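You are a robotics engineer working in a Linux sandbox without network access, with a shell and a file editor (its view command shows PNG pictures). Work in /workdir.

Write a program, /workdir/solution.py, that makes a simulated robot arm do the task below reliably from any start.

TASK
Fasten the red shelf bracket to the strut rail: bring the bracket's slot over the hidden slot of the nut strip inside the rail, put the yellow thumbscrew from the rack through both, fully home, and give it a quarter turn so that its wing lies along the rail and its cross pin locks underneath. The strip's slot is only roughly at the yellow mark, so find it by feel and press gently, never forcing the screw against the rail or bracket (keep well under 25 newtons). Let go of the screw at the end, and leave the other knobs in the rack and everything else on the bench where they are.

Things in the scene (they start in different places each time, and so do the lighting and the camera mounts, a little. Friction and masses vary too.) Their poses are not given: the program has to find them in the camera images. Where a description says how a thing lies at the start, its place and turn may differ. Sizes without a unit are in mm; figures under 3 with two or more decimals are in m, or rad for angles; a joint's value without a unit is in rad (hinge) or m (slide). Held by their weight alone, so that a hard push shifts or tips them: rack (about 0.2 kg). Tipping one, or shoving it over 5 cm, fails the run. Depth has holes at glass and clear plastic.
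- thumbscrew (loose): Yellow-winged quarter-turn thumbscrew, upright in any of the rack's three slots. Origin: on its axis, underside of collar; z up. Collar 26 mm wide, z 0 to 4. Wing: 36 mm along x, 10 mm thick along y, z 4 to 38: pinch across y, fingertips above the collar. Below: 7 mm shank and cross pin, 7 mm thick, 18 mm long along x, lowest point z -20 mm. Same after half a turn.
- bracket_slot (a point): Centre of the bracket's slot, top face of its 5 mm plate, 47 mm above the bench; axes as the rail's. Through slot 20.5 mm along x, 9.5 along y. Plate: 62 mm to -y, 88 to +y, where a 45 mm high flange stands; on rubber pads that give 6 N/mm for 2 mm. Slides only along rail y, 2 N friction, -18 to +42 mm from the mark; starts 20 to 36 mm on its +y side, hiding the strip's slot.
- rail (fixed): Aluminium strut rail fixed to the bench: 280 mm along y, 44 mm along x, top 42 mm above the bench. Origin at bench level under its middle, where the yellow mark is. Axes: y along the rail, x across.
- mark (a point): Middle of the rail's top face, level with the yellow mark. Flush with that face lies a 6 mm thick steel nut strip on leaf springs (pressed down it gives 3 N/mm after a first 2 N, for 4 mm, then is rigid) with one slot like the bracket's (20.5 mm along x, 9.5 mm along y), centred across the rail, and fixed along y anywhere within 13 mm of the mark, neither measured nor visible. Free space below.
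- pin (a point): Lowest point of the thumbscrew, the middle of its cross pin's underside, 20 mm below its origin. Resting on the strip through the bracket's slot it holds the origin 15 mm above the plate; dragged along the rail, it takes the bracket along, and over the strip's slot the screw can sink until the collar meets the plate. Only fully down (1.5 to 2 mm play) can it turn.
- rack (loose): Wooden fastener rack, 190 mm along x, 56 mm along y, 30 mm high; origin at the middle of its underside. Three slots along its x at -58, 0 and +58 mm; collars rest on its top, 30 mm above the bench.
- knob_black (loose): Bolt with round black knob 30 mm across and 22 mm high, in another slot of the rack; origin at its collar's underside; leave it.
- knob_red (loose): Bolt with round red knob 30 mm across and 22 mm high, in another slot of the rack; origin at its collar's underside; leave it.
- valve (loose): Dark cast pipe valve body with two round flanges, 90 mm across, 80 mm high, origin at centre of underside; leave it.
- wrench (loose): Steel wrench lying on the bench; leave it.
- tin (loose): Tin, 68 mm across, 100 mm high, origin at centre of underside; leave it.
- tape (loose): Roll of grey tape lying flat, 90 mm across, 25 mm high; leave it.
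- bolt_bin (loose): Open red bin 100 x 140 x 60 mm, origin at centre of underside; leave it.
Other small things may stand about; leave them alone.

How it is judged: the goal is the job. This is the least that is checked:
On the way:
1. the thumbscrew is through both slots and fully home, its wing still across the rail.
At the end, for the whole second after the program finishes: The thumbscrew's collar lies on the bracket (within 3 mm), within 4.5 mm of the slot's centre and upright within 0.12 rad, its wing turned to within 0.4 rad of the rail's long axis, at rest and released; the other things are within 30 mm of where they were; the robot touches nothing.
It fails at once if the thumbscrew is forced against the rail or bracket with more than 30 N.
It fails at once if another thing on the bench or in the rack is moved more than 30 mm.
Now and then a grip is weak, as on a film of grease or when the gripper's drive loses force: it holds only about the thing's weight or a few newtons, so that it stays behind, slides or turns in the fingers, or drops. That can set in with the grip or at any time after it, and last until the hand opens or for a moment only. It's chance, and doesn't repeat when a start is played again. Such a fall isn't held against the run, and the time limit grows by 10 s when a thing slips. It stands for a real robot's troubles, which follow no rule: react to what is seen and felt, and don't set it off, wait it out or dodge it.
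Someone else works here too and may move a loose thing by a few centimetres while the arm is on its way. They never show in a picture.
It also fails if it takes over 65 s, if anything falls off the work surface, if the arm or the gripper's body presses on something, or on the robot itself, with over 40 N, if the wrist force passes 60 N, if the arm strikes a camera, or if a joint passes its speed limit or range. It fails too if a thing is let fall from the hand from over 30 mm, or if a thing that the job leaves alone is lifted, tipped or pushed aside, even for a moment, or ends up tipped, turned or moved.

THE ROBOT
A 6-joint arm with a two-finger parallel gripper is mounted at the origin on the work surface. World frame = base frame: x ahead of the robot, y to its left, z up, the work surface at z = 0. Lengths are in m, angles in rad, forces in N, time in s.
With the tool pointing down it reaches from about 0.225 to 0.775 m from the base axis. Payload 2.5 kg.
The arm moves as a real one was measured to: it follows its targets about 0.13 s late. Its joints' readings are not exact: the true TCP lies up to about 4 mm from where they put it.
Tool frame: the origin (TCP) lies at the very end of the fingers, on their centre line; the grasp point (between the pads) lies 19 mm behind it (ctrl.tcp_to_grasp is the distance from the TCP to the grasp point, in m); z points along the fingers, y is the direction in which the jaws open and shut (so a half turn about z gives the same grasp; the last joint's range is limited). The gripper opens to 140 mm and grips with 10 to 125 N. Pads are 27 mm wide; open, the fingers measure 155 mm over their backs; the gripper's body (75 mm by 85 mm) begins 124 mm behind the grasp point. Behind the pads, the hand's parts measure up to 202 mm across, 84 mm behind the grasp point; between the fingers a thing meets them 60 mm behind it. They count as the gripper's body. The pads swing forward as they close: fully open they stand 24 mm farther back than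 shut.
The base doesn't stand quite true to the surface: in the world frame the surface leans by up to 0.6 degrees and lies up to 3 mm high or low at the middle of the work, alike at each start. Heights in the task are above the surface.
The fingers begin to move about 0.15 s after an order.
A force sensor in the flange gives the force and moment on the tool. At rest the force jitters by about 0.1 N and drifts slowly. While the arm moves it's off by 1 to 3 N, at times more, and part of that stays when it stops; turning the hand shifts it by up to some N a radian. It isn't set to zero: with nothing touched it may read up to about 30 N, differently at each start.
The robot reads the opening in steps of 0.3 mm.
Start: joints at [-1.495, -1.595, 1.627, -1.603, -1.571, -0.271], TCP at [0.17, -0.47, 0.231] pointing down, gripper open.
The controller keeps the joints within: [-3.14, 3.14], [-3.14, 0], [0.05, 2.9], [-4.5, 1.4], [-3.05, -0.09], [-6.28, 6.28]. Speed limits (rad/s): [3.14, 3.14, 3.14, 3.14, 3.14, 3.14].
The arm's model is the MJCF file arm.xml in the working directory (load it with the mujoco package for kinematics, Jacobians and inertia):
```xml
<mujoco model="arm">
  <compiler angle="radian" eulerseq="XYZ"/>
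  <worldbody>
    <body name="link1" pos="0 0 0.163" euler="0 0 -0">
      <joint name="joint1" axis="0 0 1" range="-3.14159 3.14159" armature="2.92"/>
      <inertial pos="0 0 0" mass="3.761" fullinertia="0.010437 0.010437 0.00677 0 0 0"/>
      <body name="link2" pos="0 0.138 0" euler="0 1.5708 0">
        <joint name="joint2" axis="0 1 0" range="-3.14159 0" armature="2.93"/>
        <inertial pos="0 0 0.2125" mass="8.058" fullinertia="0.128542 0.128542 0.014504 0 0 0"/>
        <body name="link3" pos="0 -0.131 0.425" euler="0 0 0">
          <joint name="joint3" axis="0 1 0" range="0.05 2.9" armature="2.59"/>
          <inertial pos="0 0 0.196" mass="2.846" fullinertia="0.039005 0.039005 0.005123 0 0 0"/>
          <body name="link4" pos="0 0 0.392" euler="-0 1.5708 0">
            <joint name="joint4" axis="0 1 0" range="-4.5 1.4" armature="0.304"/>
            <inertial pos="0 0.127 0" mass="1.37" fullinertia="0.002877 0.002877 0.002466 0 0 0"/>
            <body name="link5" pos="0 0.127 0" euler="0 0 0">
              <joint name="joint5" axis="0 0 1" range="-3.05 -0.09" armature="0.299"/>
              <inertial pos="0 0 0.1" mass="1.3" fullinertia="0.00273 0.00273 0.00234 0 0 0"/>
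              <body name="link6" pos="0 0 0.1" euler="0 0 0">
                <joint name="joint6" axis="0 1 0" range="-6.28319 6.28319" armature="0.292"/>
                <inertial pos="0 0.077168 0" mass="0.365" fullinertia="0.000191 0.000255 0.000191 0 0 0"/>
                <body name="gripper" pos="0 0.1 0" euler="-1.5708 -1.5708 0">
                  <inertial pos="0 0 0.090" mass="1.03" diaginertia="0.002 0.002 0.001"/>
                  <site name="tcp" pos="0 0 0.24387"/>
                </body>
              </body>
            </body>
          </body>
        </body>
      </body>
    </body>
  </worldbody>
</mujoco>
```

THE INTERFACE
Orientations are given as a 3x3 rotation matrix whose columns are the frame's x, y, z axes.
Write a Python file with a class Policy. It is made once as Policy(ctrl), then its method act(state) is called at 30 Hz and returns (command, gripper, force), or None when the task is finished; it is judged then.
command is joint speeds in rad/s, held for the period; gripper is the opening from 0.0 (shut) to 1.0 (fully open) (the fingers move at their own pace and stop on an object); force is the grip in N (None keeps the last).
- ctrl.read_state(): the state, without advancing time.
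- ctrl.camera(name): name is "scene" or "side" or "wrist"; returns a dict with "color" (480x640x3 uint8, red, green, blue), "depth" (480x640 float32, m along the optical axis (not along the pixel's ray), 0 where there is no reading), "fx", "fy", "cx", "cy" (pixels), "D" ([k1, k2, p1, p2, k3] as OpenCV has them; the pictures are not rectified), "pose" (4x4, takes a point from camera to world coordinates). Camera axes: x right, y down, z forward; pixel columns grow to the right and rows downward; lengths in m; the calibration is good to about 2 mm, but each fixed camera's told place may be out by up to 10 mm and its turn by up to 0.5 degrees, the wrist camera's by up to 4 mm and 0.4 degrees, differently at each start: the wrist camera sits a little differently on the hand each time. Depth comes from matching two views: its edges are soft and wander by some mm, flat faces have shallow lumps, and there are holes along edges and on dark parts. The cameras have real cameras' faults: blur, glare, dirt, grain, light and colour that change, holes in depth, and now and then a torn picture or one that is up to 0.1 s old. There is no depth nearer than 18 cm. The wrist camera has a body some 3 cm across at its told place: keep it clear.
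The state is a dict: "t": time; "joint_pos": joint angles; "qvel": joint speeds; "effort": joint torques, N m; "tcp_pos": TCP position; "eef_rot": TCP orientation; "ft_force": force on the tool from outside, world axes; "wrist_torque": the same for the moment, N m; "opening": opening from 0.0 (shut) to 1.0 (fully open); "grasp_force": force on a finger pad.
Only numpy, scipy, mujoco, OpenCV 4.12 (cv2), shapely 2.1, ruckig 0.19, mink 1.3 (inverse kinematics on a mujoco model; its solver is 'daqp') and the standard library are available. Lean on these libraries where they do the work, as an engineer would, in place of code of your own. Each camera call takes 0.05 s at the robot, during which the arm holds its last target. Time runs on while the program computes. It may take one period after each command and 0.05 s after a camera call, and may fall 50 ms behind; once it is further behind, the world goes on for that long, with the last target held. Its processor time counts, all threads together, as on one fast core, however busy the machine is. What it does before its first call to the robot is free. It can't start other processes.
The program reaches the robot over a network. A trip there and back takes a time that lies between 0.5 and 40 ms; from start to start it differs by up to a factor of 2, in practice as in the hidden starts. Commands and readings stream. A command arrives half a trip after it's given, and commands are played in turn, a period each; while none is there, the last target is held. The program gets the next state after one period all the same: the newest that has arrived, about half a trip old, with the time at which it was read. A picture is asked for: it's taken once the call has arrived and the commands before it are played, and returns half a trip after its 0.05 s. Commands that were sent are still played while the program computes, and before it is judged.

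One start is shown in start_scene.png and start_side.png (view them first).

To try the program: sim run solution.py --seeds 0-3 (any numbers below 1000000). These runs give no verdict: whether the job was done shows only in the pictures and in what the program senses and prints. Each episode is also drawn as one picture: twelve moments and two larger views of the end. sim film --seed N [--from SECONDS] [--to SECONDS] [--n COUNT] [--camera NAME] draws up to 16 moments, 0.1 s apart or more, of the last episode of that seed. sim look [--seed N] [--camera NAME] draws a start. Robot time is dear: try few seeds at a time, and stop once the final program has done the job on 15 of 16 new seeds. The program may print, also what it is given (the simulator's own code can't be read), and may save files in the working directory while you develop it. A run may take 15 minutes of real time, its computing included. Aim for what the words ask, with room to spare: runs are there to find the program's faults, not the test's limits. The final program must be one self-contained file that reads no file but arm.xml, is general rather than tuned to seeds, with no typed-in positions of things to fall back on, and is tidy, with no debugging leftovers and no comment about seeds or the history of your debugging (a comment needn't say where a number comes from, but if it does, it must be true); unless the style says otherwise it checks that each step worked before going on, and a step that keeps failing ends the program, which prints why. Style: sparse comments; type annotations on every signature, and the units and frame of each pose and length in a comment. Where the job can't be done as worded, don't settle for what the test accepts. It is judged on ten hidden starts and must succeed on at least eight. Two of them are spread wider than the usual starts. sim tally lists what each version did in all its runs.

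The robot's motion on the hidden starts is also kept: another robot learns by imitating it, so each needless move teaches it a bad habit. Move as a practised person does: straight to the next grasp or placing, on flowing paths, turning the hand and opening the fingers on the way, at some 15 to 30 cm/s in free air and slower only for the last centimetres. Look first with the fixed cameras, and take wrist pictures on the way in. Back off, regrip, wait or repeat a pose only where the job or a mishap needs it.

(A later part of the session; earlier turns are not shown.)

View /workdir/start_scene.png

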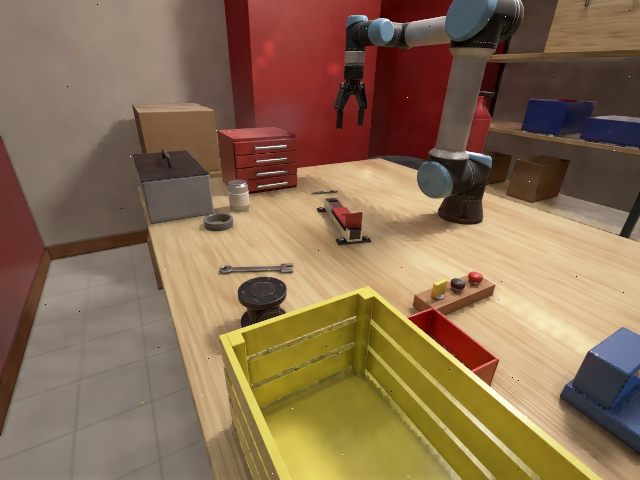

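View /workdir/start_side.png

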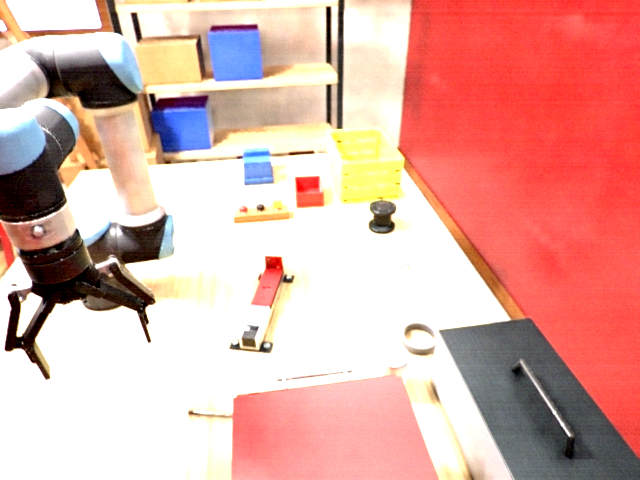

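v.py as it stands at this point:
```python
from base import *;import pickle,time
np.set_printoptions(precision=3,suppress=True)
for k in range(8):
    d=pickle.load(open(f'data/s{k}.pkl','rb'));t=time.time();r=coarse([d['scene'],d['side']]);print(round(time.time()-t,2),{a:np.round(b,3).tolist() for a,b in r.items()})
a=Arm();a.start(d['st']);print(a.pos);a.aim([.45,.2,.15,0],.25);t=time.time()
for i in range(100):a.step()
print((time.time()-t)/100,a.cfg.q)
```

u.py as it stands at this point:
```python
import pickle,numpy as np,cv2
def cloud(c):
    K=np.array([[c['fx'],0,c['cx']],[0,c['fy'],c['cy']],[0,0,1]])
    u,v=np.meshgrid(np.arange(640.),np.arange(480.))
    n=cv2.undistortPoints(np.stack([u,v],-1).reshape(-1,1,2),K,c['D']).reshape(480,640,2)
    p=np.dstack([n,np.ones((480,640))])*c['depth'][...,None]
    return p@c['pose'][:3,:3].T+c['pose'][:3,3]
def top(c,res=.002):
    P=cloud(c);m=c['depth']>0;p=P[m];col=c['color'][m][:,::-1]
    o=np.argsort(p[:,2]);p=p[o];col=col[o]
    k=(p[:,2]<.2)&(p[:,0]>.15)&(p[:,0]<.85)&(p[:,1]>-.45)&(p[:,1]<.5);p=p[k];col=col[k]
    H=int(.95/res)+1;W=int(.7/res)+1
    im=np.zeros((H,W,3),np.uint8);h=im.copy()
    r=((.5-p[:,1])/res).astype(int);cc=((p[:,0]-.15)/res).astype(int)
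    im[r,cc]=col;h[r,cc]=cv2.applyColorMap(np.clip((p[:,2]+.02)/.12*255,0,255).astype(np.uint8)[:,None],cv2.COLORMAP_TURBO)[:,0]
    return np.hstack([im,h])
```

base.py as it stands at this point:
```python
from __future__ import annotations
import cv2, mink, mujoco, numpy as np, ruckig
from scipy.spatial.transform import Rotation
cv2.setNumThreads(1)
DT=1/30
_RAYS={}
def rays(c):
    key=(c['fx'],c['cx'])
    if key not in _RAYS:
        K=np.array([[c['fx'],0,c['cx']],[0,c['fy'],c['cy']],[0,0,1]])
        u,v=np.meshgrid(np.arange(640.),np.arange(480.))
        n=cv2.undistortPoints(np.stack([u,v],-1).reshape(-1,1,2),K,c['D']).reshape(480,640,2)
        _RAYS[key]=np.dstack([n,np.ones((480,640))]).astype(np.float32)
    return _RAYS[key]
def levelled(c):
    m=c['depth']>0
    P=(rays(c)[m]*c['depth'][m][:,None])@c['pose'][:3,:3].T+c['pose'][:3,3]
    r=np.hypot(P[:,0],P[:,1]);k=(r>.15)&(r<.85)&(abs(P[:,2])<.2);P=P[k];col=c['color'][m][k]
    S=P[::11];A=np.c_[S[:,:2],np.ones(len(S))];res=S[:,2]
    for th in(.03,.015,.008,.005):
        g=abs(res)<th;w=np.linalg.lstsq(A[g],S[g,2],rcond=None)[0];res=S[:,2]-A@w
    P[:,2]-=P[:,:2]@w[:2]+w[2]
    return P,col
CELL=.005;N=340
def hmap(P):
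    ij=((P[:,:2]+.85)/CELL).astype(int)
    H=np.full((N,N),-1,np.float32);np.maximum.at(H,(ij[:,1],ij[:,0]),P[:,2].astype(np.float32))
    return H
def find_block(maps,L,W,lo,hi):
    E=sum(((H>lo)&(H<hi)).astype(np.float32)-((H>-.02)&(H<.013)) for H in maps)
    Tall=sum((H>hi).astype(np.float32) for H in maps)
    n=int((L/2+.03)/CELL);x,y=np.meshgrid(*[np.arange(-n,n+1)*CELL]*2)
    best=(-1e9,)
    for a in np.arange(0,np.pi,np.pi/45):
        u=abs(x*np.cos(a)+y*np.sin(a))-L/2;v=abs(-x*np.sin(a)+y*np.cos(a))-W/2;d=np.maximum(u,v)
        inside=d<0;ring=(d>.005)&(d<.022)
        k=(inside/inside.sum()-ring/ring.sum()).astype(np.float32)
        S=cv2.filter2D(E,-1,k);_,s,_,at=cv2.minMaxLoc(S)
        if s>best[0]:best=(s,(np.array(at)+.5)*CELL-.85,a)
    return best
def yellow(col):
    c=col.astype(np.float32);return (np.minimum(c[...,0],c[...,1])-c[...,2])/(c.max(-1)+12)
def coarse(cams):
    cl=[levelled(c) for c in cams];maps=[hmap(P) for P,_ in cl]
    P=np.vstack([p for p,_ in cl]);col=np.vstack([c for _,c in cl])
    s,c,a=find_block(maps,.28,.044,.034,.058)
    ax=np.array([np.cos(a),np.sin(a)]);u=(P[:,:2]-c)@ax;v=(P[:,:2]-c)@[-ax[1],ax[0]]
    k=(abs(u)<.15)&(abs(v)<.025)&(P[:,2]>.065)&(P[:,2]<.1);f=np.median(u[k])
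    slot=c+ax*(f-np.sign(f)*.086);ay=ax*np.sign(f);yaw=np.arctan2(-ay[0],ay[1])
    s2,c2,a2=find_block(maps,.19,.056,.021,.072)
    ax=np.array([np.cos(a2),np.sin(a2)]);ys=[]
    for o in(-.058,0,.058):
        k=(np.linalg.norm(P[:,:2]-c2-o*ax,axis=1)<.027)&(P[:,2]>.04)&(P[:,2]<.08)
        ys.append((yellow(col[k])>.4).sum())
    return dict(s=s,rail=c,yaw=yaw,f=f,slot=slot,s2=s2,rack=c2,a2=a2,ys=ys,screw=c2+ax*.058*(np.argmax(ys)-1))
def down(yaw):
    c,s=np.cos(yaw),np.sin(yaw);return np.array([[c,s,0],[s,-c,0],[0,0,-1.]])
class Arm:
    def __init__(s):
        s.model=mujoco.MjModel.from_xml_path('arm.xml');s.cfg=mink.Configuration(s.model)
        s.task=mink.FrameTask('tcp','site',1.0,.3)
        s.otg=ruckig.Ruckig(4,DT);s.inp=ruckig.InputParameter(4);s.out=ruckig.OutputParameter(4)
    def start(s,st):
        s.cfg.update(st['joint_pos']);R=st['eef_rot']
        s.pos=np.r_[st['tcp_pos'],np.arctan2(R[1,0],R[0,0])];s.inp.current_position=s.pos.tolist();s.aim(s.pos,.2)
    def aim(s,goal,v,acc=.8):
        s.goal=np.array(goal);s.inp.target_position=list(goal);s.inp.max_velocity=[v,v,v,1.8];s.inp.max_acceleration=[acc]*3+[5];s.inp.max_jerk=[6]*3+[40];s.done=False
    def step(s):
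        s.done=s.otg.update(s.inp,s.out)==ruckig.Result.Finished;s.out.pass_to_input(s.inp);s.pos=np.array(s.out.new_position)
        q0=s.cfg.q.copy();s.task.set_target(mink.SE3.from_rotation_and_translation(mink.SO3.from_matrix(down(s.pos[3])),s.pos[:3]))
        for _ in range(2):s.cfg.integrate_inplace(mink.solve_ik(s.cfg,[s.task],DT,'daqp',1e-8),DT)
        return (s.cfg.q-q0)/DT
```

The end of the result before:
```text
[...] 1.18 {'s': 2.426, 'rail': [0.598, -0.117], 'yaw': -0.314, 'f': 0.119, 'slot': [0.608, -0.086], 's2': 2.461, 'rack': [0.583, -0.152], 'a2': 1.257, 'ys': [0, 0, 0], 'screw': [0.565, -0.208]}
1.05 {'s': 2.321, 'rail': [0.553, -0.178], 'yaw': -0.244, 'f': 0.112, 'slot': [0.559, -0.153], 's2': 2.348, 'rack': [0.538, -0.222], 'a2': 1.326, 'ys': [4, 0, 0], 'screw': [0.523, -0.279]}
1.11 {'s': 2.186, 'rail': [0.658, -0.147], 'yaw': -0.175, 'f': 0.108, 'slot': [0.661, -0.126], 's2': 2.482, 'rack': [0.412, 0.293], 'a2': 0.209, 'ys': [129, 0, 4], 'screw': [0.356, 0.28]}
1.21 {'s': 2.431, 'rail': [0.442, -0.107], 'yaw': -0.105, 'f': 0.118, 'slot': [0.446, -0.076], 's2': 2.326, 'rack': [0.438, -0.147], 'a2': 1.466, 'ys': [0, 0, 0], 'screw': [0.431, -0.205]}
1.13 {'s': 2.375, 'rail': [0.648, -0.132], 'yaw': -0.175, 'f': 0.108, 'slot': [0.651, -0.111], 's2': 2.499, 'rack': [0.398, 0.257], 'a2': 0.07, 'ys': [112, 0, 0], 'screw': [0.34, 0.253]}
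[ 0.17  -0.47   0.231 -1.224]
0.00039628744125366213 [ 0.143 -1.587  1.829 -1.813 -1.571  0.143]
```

```bash
cd /workdir; python - <<'E'
s=open('base.py').read()
s=s.replace("    s2,c2,a2=find_block(maps","""    g=(np.arange(N)+.5)*CELL-.85;X,Y=np.meshgrid(g-c[0],g-c[1])
    for H in maps:H[(abs(X*ax[0]+Y*ax[1])<.15)&(abs(-X*ax[1]+Y*ax[0])<.035)]=0
    s2,c2,a2=find_block(maps""")
open('base.py','w').write(s)
E
python v.py
cat base.py > ex1.py; cat >> ex1.py <<'E'
import pickle,os
class Policy:
    def __init__(s,c):s.c=c;s.a=Arm();s.g=None;s.log=[];s.pics=[];s.op=1.
    def act(s,st):
        s.st=st
        if s.g is None:s.a.start(st);s.g=s.run()
        try:next(s.g)
        except StopIteration:
            pickle.dump((s.log,s.pics,s.r),open(f'data/e{s.r["rail"][0]:.3f}.pkl','wb'));return None
        v=s.a.step();s.log.append((st,s.a.pos.copy(),s.a.cfg.q.copy()));return v,s.op,40.
    def go(s,g,v=.25,n=10):
        s.a.aim(g,v)
        while not s.a.done:yield
        for _ in range(n):yield
    def pic(s):s.pics.append((s.c.camera('wrist'),s.st,s.c.read_state()))
    def run(s):
        s.pic();s.r=r=coarse([s.c.camera('scene'),s.c.camera('side')]);print(r)
        yaw=(r['a2']+np.pi/2)%np.pi-np.pi/2;s.op=.3
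        s.a.aim([*r['screw'],.17,yaw],.25);i=0
        while not s.a.done:
            i+=1
            if i in(45,75):s.pic()
            yield
        yield from s.go([*r['screw'],.17,yaw]);s.pic()
        yield from s.go([*r['screw'],.09,yaw]);s.pic()
        s.op=10/140
        yield from s.go([*r['screw'],.14,yaw])
        yield from s.go([*r['slot'],.14,r['yaw']]);s.pic()
        yield from s.go([*r['slot'],.09,r['yaw']]);s.pic()
E
sim run ex1.py --seeds 0-3; ls data pics
```

```text
1.15 {'s': 2.051, 'rail': [0.428, -0.112], 'yaw': -0.244, 'f': 0.116, 'slot': [0.435, -0.083], 's2': 2.401, 'rack': [0.513, 0.133], 'a2': 2.723, 'ys': [0, 0, 167], 'screw': [0.46, 0.156]}
1.09 {'s': 2.536, 'rail': [0.438, -0.122], 'yaw': 0.035, 'f': 0.112, 'slot': [0.437, -0.097], 's2': 2.264, 'rack': [0.613, 0.178], 'a2': 2.793, 'ys': [1, 0, 226], 'screw': [0.558, 0.197]}
1.1 {'s': 2.091, 'rail': [0.622, -0.182], 'yaw': 0.244, 'f': 0.111, 'slot': [0.616, -0.158], 's2': 2.367, 'rack': [0.468, 0.288], 'a2': 0.07, 'ys': [163, 0, 0], 'screw': [0.41, 0.283]}
1.1 {'s': 2.426, 'rail': [0.598, -0.117], 'yaw': -0.314, 'f': 0.119, 'slot': [0.608, -0.086], 's2': 2.444, 'rack': [0.618, 0.172], 'a2': 2.932, 'ys': [221, 0, 0], 'screw': [0.674, 0.16]}
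1.12 {'s': 2.321, 'rail': [0.553, -0.178], 'yaw': -0.244, 'f': 0.112, 'slot': [0.559, -0.153], 's2': 2.334, 'rack': [0.603, 0.088], 'a2': 0.14, 'ys': [1, 165, 0], 'screw': [0.603, 0.088]}
1.03 {'s': 2.186, 'rail': [0.658, -0.147], 'yaw': -0.175, 'f': 0.108, 'slot': [0.661, -0.126], 's2': 2.482, 'rack': [0.412, 0.293], 'a2': 0.209, 'ys': [129, 0, 4], 'screw': [0.356, 0.28]}
1.05 {'s': 2.431, 'rail': [0.442, -0.107], 'yaw': -0.105, 'f': 0.118, 'slot': [0.446, -0.076], 's2': 2.305, 'rack': [0.483, 0.277], 'a2': 3.002, 'ys': [0, 0, 5], 'screw': [0.425, 0.286]}
1.3 {'s': 2.375, 'rail': [0.648, -0.132], 'yaw': -0.175, 'f': 0.108, 'slot': [0.651, -0.111], 's2': 2.499, 'rack': [0.398, 0.257], 'a2': 0.07, 'ys': [112, 0, 0], 'screw': [0.34, 0.253]}
[ 0.17  -0.47   0.231 -1.224]
0.0006504583358764648 [ 0.143 -1.587  1.829 -1.813 -1.571  0.143]
seed 0: ran (10.7 s, 0.68 s of it while the program computed)
  peaks (forces smoothed over 0.04 s; joint_speed as a share of its limit): {'wrist_N': 2.49, 'joint_speed': 0.24}
  printed:
    {'s': 2.4784717559814453, 'rail': array([ 0.5975, -0.1125]), 'yaw': np.float64(-0.31415926535897937), 'f': np.float64(0.11503897757839657), 'slot': array([ 0.60647354, -0.08488229]), 's2': 2.4878621101379395, 'rack': array([0.6125, 0.1725]), 'a2': np.float64(2.9321531433504737), 'ys': [np.int64(224), np.int64(0), np.int64(0)], 'screw': array([0.66923256, 0.16044112])}
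seed 1: ran (11.96 s, 0.67 s of it while the program computed)
  peaks (forces smoothed over 0.04 s; joint_speed as a share of its limit): {'wrist_N': 2.1, 'joint_speed': 0.29}
  printed:
    {'s': 2.1262502670288086, 'rail': array([ 0.6225, -0.1775]), 'yaw': np.float64(0.2443460952792062), 'f': np.float64(0.10613967866611032), 'slot': array([ 0.61762777, -0.15795856]), 's2': 2.373188018798828, 'rack': array([0.4675, 0.2875]), 'a2': np.float64(0.06981317007977318), 'ys': [np.int64(185), np.int64(0), np.int64(0)], 'screw': array([0.40964129, 0.28345412])}
seed 2: ran (10.62 s, 0.7 s of it while the program computed)
  peaks (forces smoothed over 0.04 s; joint_speed as a share of its limit): {'wrist_N': 2.18, 'joint_speed': 0.25}
  printed:
    {'s': 1.9951419830322266, 'rail': array([ 0.4275, -0.1125]), 'yaw': np.float64(-0.2443460952792061), 'f': np.float64(0.11683503900480681), 'slot': array([ 0.43495967, -0.08258089]), 's2': 2.3310818672180176, 'rack': array([0.5175, 0.1275]), 'a2': np.float64(2.722713633111154), 'ys': [np.int64(0), np.int64(0), np.int64(178)], 'screw': array([0.46451436, 0.15109073])}
seed 3: ran (11.14 s, 0.78 s of it while the program computed)
  peaks (forces smoothed over 0.04 s; joint_speed as a share of its limit): {'wrist_N': 2.27, 'joint_speed': 0.25}
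  printed:
    {'s': 2.5568172931671143, 'rail': array([ 0.4375, -0.1175]), 'yaw': np.float64(0.03490658503988658), 'f': np.float64(0.10626349581672434), 'slot': array([ 0.43679281, -0.09724885]), 's2': 2.256448745727539, 'rack': array([0.6125, 0.1775]), 'a2': np.float64(2.8623399732707004), 'ys': [np.int64(1), np.int64(0), np.int64(222)], 'screw': array([0.55674682, 0.19348697])}
seed 0 drawn, picture: /workdir/pics/film_12_0.png
seed 1 drawn, picture: /workdir/pics/film_12_1.png
seed 2 drawn, picture: /workdir/pics/film_12_2.png
seed 3 drawn, picture: /workdir/pics/film_12_3.png
4 run
data:
e0.428.pkl
e0.438.pkl
e0.598.pkl
e0.622.pkl
s0.pkl
s1.pkl
s2.pkl
s3.pkl
s4.pkl
s5.pkl
s6.pkl
s7.pkl

pics:
film_12_0.png
film_12_1.png
film_12_2.png
film_12_3.png
```

```bash
cd /workdir; cat > v.py <<'E'
from u import *;import glob
np.set_printoptions(precision=4,suppress=True,linewidth=150)
E=[pickle.load(open(f,'rb')) for f in sorted(glob.glob('data/e*.pkl'))]
cv2.imwrite('a.png',np.vstack([np.hstack([e[1][i][0]['color'][:,:,::-1] for i in(3,4,5)]) for e in E]))
cv2.imwrite('b.png',np.vstack([np.hstack([cv2.applyColorMap(np.clip((cloud(e[1][i][0])[...,2]+.02)/.12*255,0,255).astype(np.uint8),cv2.COLORMAP_TURBO) for i in(3,4,5)]) for e in E[:2]]))
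log,pics,r=E[0]
for c,s0,s1 in pics:
    T=np.eye(4);T[:3,:3]=s1['eef_rot'];T[:3,3]=s1['tcp_pos'];print(s0['t'],s1['t'],(np.linalg.inv(T)@c['pose'])[:3,3],s1['opening'])
for st,p,q in log[:130:3]:print(round(st['t'],3),p,st['tcp_pos'],st['ft_force'].round(1),round(st['opening'],3))
print(log[-1][0]['joint_pos']-log[-1][2])
E
python v.py
```

View /workdir/a.png

View /workdir/b.png

```text
0.0 0.05 [ 0.0787 -0.0116 -0.2241] 0.9994285714285712
2.3167 2.375 [ 0.0842  0.0013 -0.2252] 0.2993571428571428
3.375 3.425 [ 0.0806  0.0027 -0.2252] 0.2993571428571428
4.2583 4.3083 [ 0.0787 -0.0116 -0.2241] 0.2993571428571428
5.4417 5.4917 [ 0.0787 -0.0116 -0.2241] 0.2993571428571428
8.225 8.275 [ 0.0787 -0.0116 -0.2241] 0.0707142857142857
9.275 9.325 [ 0.0787 -0.0116 -0.2241] 0.0707142857142857
0.0 [ 0.17   -0.4702  0.2312 -1.2238] [ 0.17   -0.4702  0.2312] [ -0.7  -6.4 -25. ] 0.999
0.95 [ 0.1723 -0.4679  0.2296 -1.2097] [ 0.17   -0.4702  0.2312] [ -0.7  -6.3 -24.7] 0.999
1.05 [ 0.1808 -0.4585  0.2274 -1.1808] [ 0.1714 -0.4688  0.2302] [ -1.   -7.7 -24.9] 0.929
1.15 [ 0.1918 -0.4412  0.2253 -1.1517] [ 0.1772 -0.4625  0.2283] [ -1.6  -8.6 -23.7] 0.752
1.25 [ 0.2029 -0.4176  0.2231 -1.1225] [ 0.1868 -0.4489  0.2262] [ -1.   -8.  -25.9] 0.573
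1.35 [ 0.214  -0.3926  0.2209 -1.0933] [ 0.1977 -0.4285  0.2241] [ -2.   -7.4 -26.7] 0.394
1.45 [ 0.2251 -0.3676  0.2187 -1.0642] [ 0.2089 -0.4046  0.2221] [ -0.5  -6.2 -26.7] 0.299
1.55 [ 0.2361 -0.3426  0.2165 -1.035 ] [ 0.22   -0.3798  0.2199] [ -0.1  -5.8 -26. ] 0.299
1.65 [ 0.2472 -0.3176  0.2144 -1.0058] [ 0.2311 -0.3549  0.2178] [ -0.9  -6.3 -25.1] 0.299
1.75 [ 0.2583 -0.2926  0.2122 -0.9767] [ 0.2422 -0.3299  0.2156] [ -0.6  -7.5 -25.5] 0.299
1.85 [ 0.2694 -0.2676  0.21   -0.9475] [ 0.2533 -0.3049  0.2134] [ -0.2  -6.  -25.8] 0.299
1.95 [ 0.2804 -0.2426  0.2078 -0.9183] [ 0.2644 -0.2799  0.2112] [ -2.5  -6.1 -25.1] 0.299
2.05 [ 0.2915 -0.2176  0.2057 -0.8892] [ 0.2755 -0.255   0.209 ] [ -0.1  -7.2 -24.7] 0.299
2.15 [ 0.3026 -0.1926  0.2035 -0.86  ] [ 0.2866 -0.23    0.2068] [ -0.9  -6.6 -25.6] 0.299
2.25 [ 0.3137 -0.1676  0.2013 -0.8308] [ 0.2977 -0.205   0.2046] [ -1.9  -6.9 -24.7] 0.299
2.408 [ 0.3247 -0.1426  0.1991 -0.8017] [ 0.3137 -0.1686  0.2015] [ -0.9  -3.4 -24.8] 0.299
2.508 [ 0.3358 -0.1176  0.1969 -0.7725] [ 0.3209 -0.152   0.2   ] [ -0.5  -7.  -24.4] 0.299
2.608 [ 0.3469 -0.0926  0.1948 -0.7433] [ 0.3311 -0.1295  0.1979] [ -0.9  -5.4 -25.1] 0.299
2.708 [ 0.358  -0.0676  0.1926 -0.7142] [ 0.342  -0.105   0.1959] [ -0.7  -4.8 -25.9] 0.299
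2.808 [ 0.369  -0.0426  0.1904 -0.685 ] [ 0.353  -0.0802  0.1937] [ -1.9  -6.1 -26.7] 0.299
2.908 [ 0.3801 -0.0176  0.1882 -0.6558] [ 0.3641 -0.0552  0.1916] [ -1.8  -4.7 -26.1] 0.299
3.008 [ 0.3912  0.0074  0.1861 -0.6267] [ 0.3751 -0.0302  0.1894] [ -1.2  -6.2 -24.8] 0.299
3.108 [ 0.4023  0.0324  0.1839 -0.5975] [ 0.3862 -0.0053  0.1872] [ -0.1  -5.  -24.9] 0.299
3.208 [ 0.4133  0.0574  0.1817 -0.5683] [0.3972 0.0197 0.1851] [ -1.   -6.9 -25.1] 0.299
3.308 [ 0.4244  0.0824  0.1795 -0.5392] [0.4083 0.0447 0.1829] [  0.2  -7.4 -24.4] 0.299
3.458 [ 0.4355  0.1073  0.1774 -0.51  ] [0.4237 0.08   0.1798] [ -0.   -3.6 -24.9] 0.299
3.558 [ 0.4466  0.1291  0.1752 -0.4808] [0.4315 0.0975 0.1783] [ -0.   -5.2 -25.2] 0.299
3.658 [ 0.4573  0.1436  0.173  -0.4517] [0.4417 0.1183 0.1764] [ -1.3  -5.7 -25.4] 0.299
3.758 [ 0.4636  0.1502  0.1708 -0.4251] [0.4522 0.1357 0.1742] [ -1.   -3.6 -24.5] 0.299
3.858 [ 0.4645  0.1511  0.17   -0.4189] [0.4601 0.146  0.1719] [  0.1  -4.8 -23.7] 0.299
3.958 [ 0.4645  0.1511  0.17   -0.4189] [0.4634 0.15   0.1704] [ -0.2  -4.8 -25. ] 0.299
4.058 [ 0.4645  0.1511  0.17   -0.4189] [0.4643 0.1509 0.17  ] [ -0.1  -5.3 -25.1] 0.299
4.158 [ 0.4645  0.1511  0.17   -0.4189] [0.4645 0.1511 0.17  ] [ -0.9  -5.2 -24.5] 0.299
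4.258 [ 0.4645  0.1511  0.17   -0.4189] [0.4645 0.1511 0.17  ] [ -0.4  -5.6 -24.7] 0.299
4.408 [ 0.4645  0.1511  0.1676 -0.4189] [0.4645 0.1511 0.17  ] [ -0.6  -5.4 -24.4] 0.299
4.508 [ 0.4645  0.1511  0.1583 -0.4189] [0.4646 0.1511 0.1686] [ -1.2  -4.7 -23.5] 0.299
4.608 [ 0.4645  0.1511  0.1414 -0.4189] [0.4648 0.1511 0.1624] [ -0.2  -6.1 -22.9] 0.299
4.708 [ 0.4645  0.1511  0.1212 -0.4189] [0.4649 0.1511 0.149 ] [ -0.3  -6.2 -22.8] 0.299
4.808 [ 0.4645  0.1511  0.1035 -0.4189] [0.4648 0.1511 0.1307] [  0.6  -3.7 -25.5] 0.299
4.908 [ 0.4645  0.1511  0.0931 -0.4189] [0.4646 0.1511 0.1122] [ -0.7  -5.7 -26.2] 0.299
5.008 [ 0.4645  0.1511  0.0901 -0.4189] [0.4644 0.1511 0.0987] [ -0.5  -5.7 -27. ] 0.299
5.108 [ 0.4645  0.1511  0.09   -0.4189] [0.4643 0.1511 0.0922] [ -0.2  -5.9 -26.3] 0.299
5.208 [ 0.4645  0.1511  0.09   -0.4189] [0.4644 0.1511 0.0904] [ -0.6  -5.4 -24.9] 0.299
5.308 [ 0.4645  0.1511  0.09   -0.4189] [0.4645 0.1511 0.0901] [ -0.6  -4.8 -24.7] 0.299
[-0.     -0.     -0.      0.0001  0.     -0.    ]
```

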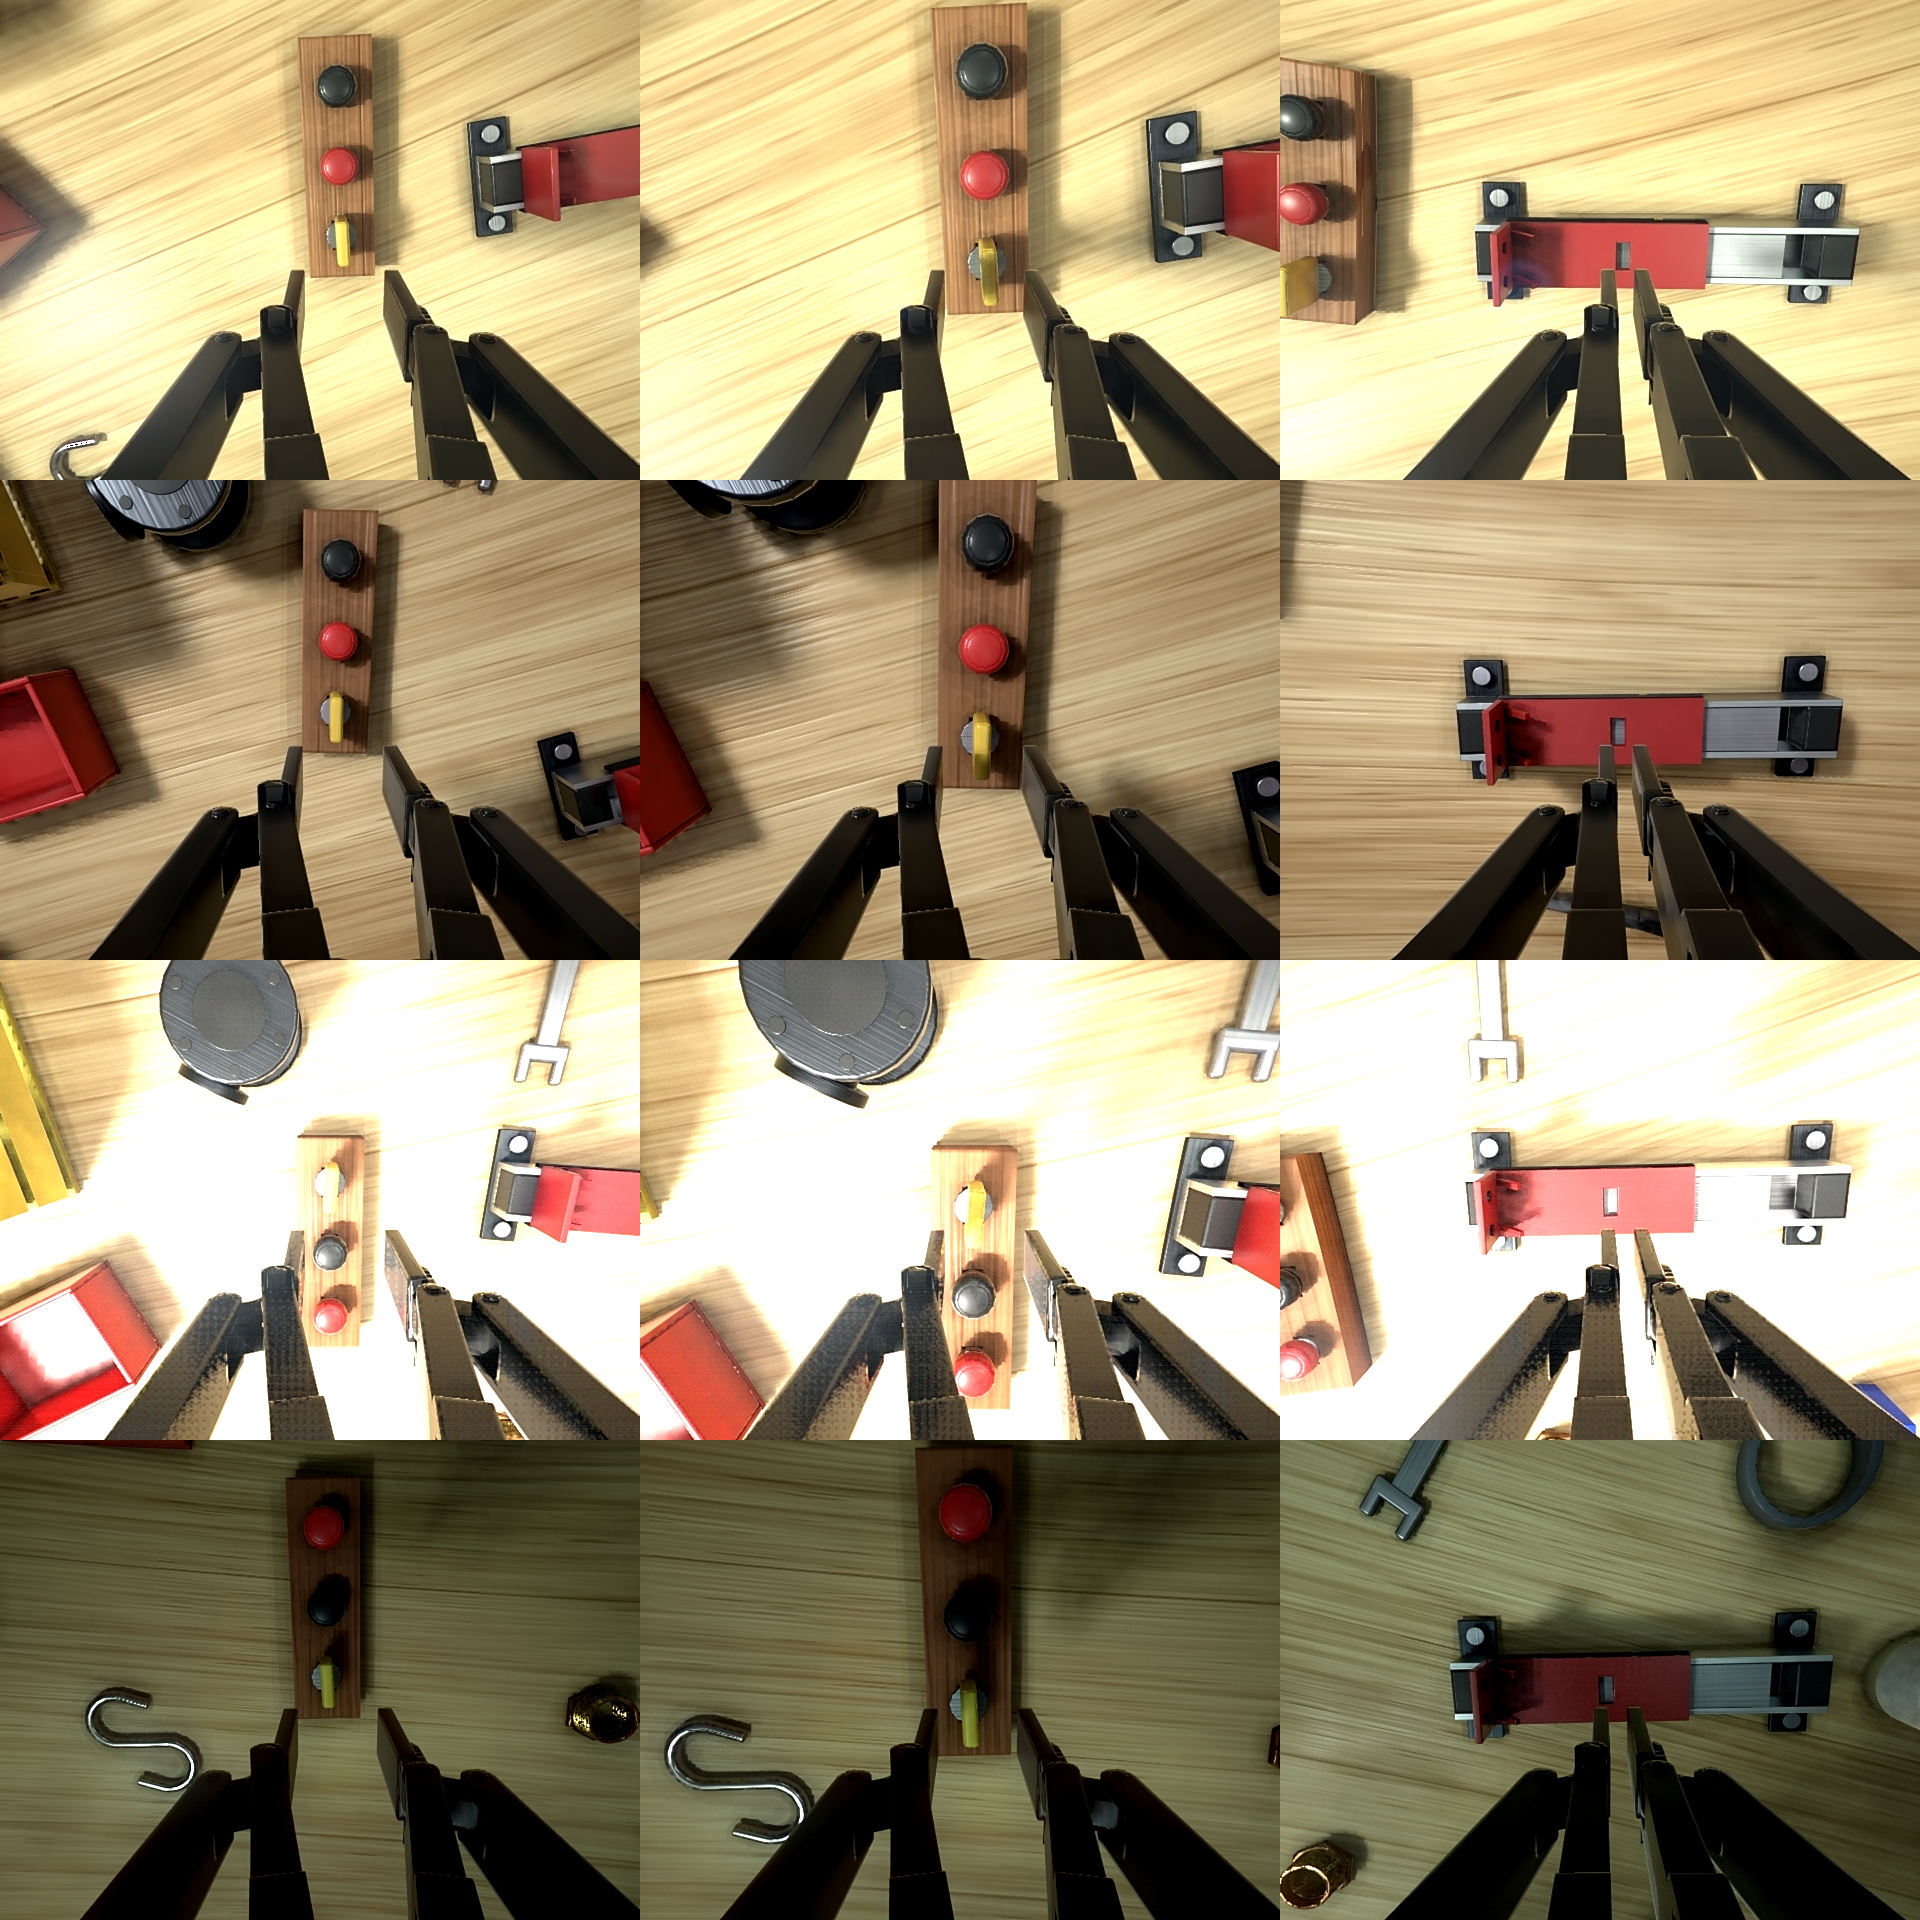

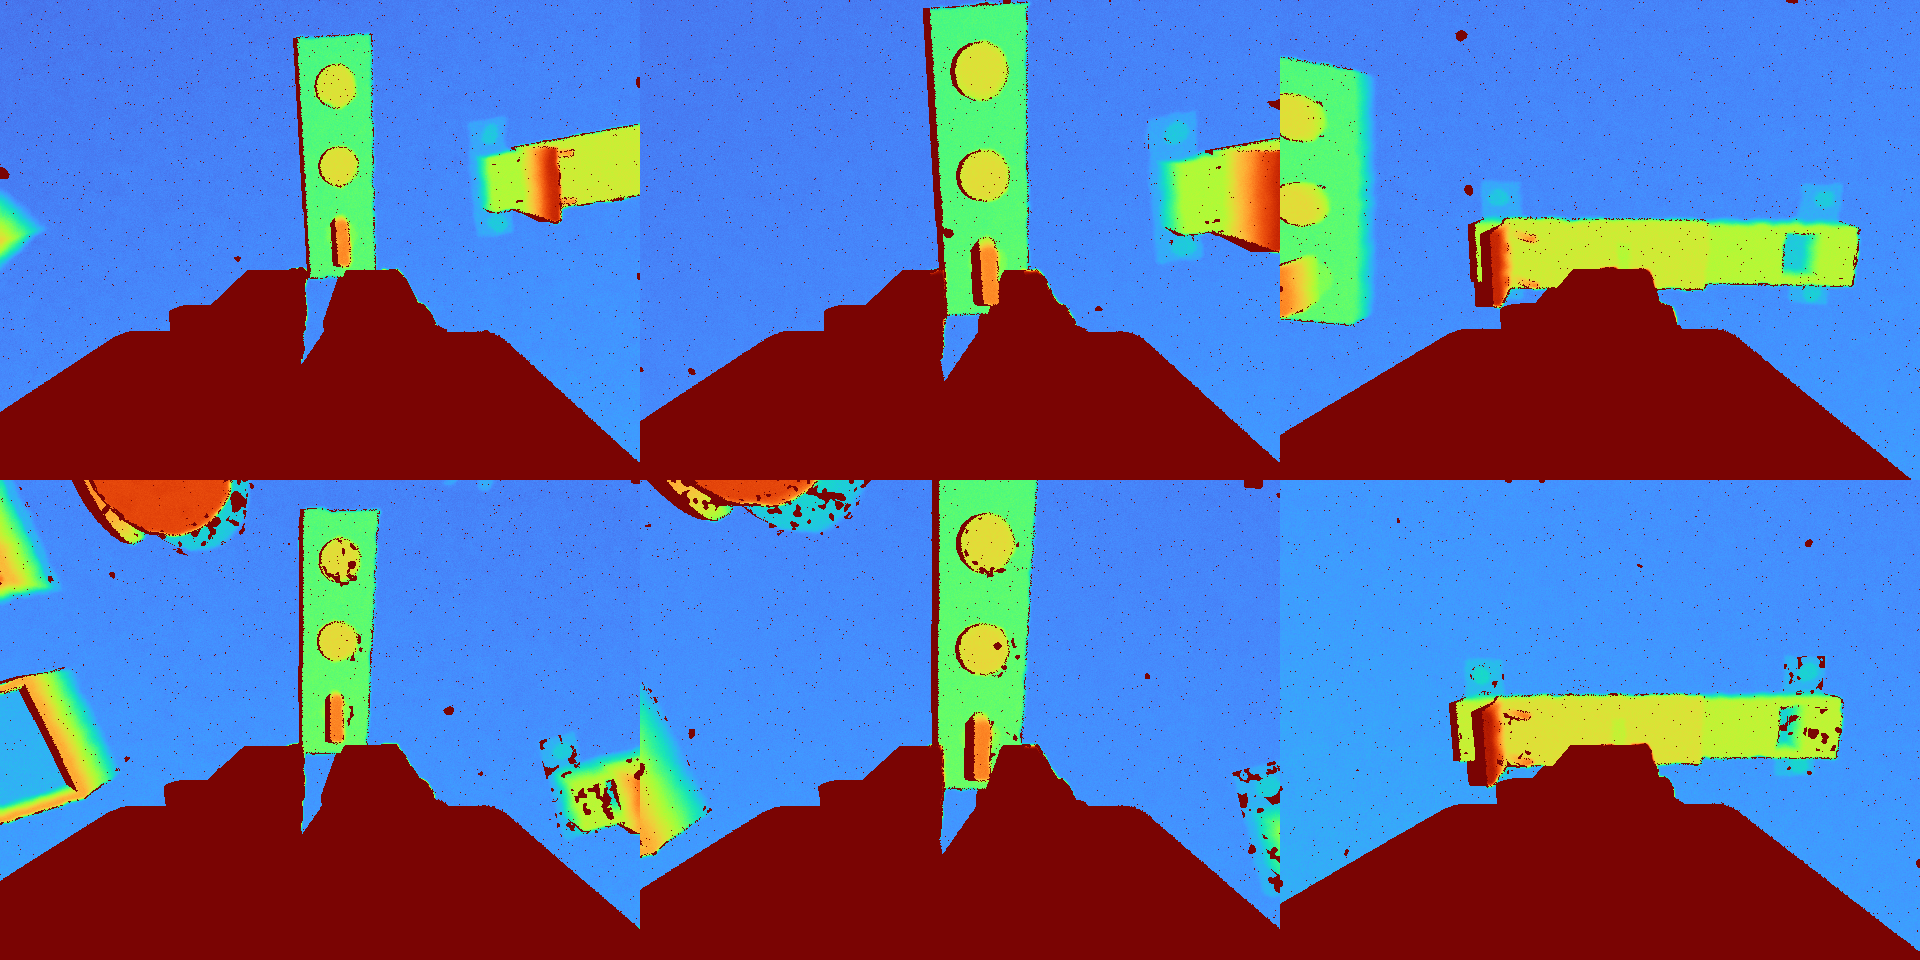

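```bash
cd /workdir; cat > edge.py <<'E'
import numpy as np,cv2
from scipy.optimize import least_squares
from scipy.spatial.transform import Rotation
def project(c,T,P):
    K=np.array([[c['fx'],0,c['cx']],[0,c['fy'],c['cy']],[0,0,1]])
    return cv2.projectPoints((P-T[:3,3])@T[:3,:3],np.zeros(3),np.zeros(3),K,c['D'])[0][:,0]
def outline(segs,n=10):
    # a,b,outward
    P=[];O=[];Tn=[]
    for a,b,o in segs:
        a,b,o=map(np.array,(a,b,o));t=np.linspace(.15,.85,n)[:,None];p=a+(b-a)*t
        P.append(p);Tn.append(p+(b-a)/np.linalg.norm(b-a)*1e-3);O.append(p+o*1e-3)
    return np.vstack(P),np.vstack(Tn),np.vstack(O)
def normals(u,ut,uo):
    t=ut-u;n=np.c_[t[:,1],-t[:,0]];n/=np.linalg.norm(n,axis=1)[:,None];return n*np.sign(((uo-u)*n).sum(1))[:,None]
def samp(F,uv): return cv2.remap(F,uv[...,0].astype(np.float32),uv[...,1].astype(np.float32),cv2.INTER_LINEAR,borderMode=cv2.BORDER_REPLICATE)
def find(F,u,n,r):
    s=np.arange(-r-1,r+1.01,.25);p=samp(F,u[:,None]+n[:,None]*s[None,:,None]);g=p[:,:-8]-p[:,8:];s=s[4:-4]
    i=g.argmax(1);pk=g.max(1);w=np.clip(g-.6*pk[:,None],0,None)*(abs(s[None]-s[i][:,None])<2)
    return u+n*((w*s).sum(1)/(w.sum(1)+1e-9))[:,None],pk
def fingers(g=.07,w=.0135,t=.0075,z=-.024):
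    S=[]
    for s in(1,-1):
        S+=[((-w,s*g,z),(w,s*g,z),(0,0,1)),((w,s*g,z),(w,s*(g+t),z),(0,0,1)),((w,s*(g+t),z),(w,s*(g+t),z-.035),(1,0,0)),((-w,s*g,z),(-w,s*g,z-.03),(-1,0,0))]
    return outline(S)
E
cat > v.py <<'E'
from edge import *;import pickle,glob
np.set_printoptions(precision=2,suppress=True,linewidth=150)
D=[pickle.load(open(f'data/s{k}.pkl','rb')) for k in range(8)]
obs=[]
for d in D:
    c=d['wrist'];H=np.eye(4);H[:3,:3]=d['st']['eef_rot'];H[:3,3]=d['st']['tcp_pos'];T=np.linalg.inv(H)@c['pose']
    F=-cv2.GaussianBlur(c['color'].astype(np.float32).mean(2),(0,0),.8)
    u,ut,uo=[project(c,T,p) for p in fingers()];n=normals(u,ut,uo)
    sh=np.stack(np.meshgrid(*[np.arange(-16,17.)]*2),-1).reshape(-1,1,2)
    sc=(samp(F,u+sh-2*n)-samp(F,u+sh+2*n)).sum(1);b=sh[sc.argmax()]
    e,pk=find(F,u+b,n,5);obs.append((c,T,e,n));print(b,np.median(pk))
def cam(T,p):
    T=T.copy();T[:3,3]+=p[:3]*1e-3;T[:3,:3]=Rotation.from_rotvec([0,0,p[3]*1e-3]).as_matrix()@T[:3,:3];return T
def res(x,fixw):
    P=fingers(.07,x[0]*1e-3,x[1]*1e-3,-.024)[0]
    return np.concatenate([((project(c,cam(T,x[2+5*i:]),P)-e)*n).sum(1)+x[6+5*i] for i,(c,T,e,n) in enumerate(obs)]+[x[6::5]*1.])
r=least_squares(res,np.r_[13.5,7.5,np.zeros(40)],loss='soft_l1',f_scale=.3,args=(0,));print(r.x[:2]);X=r.x[2:].reshape(8,5);print(X,X.mean(0));print(r.fun[:640].reshape(8,8,10).mean(2),np.median(abs(r.fun)))
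E_=[pickle.load(open(f,'rb')) for f in sorted(glob.glob('data/e*.pkl'))]
z=lambda im:cv2.resize(im[:,:,::-1],None,fx=3,fy=3,interpolation=cv2.INTER_CUBIC)
cv2.imwrite('a.png',np.vstack([np.hstack([z(e[1][4][0]['color'][205:325,290:390]),z(e[1][5][0]['color'][195:315,180:460])]) for e in E_]))
E
python v.py
```

View /workdir/a.png

```text
[[0. 8.]] 77.43878
[[-2.  3.]] 70.13932
[[-7.  6.]] 49.1688
[[2. 8.]] 92.1219
[[-2. -1.]] 80.067215
[[ 1. -5.]] 52.646835
[[4. 5.]] 74.726234
[[-4.  4.]] 67.93695
[12.97  6.57]
[[ 2.97 -0.44  1.12 -3.3  -0.03]
 [ 0.05  1.05  3.37  3.25 -0.  ]
 [ 1.85  3.86  2.03  4.63  0.07]
 [ 2.39  0.36  2.57  5.8  -0.43]
 [-0.66  1.36 -1.35  6.8  -0.18]
 [-2.71 -0.37 -0.17 -1.33  0.04]
 [ 0.56 -0.32  4.35  2.73  0.12]
 [ 0.48  1.97  2.76  4.8  -0.03]] [ 0.62  0.93  1.83  2.92 -0.05]
[[ 0.11 -0.12  0.01 -0.13 -0.11  0.09  0.03  0.14]
 [ 0.06 -0.06 -0.03 -0.11 -0.02  0.01  0.08  0.1 ]
 [ 0.03 -0.02 -0.1  -0.12 -0.05  0.03  0.09  0.16]
 [-0.02  0.05 -0.17 -0.09 -0.08  0.05  0.09  0.18]
 [ 0.1  -0.07 -0.12 -0.29 -0.08  0.09  0.18  0.35]
 [ 0.05 -0.05 -0.05 -0.12 -0.03  0.01  0.08  0.11]
 [-0.07  0.11 -0.14  0.01 -0.31  0.05 -0.11  0.21]
 [ 0.12 -0.13  0.   -0.14 -0.04  0.01  0.08  0.11]] 0.09541845143009221
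```

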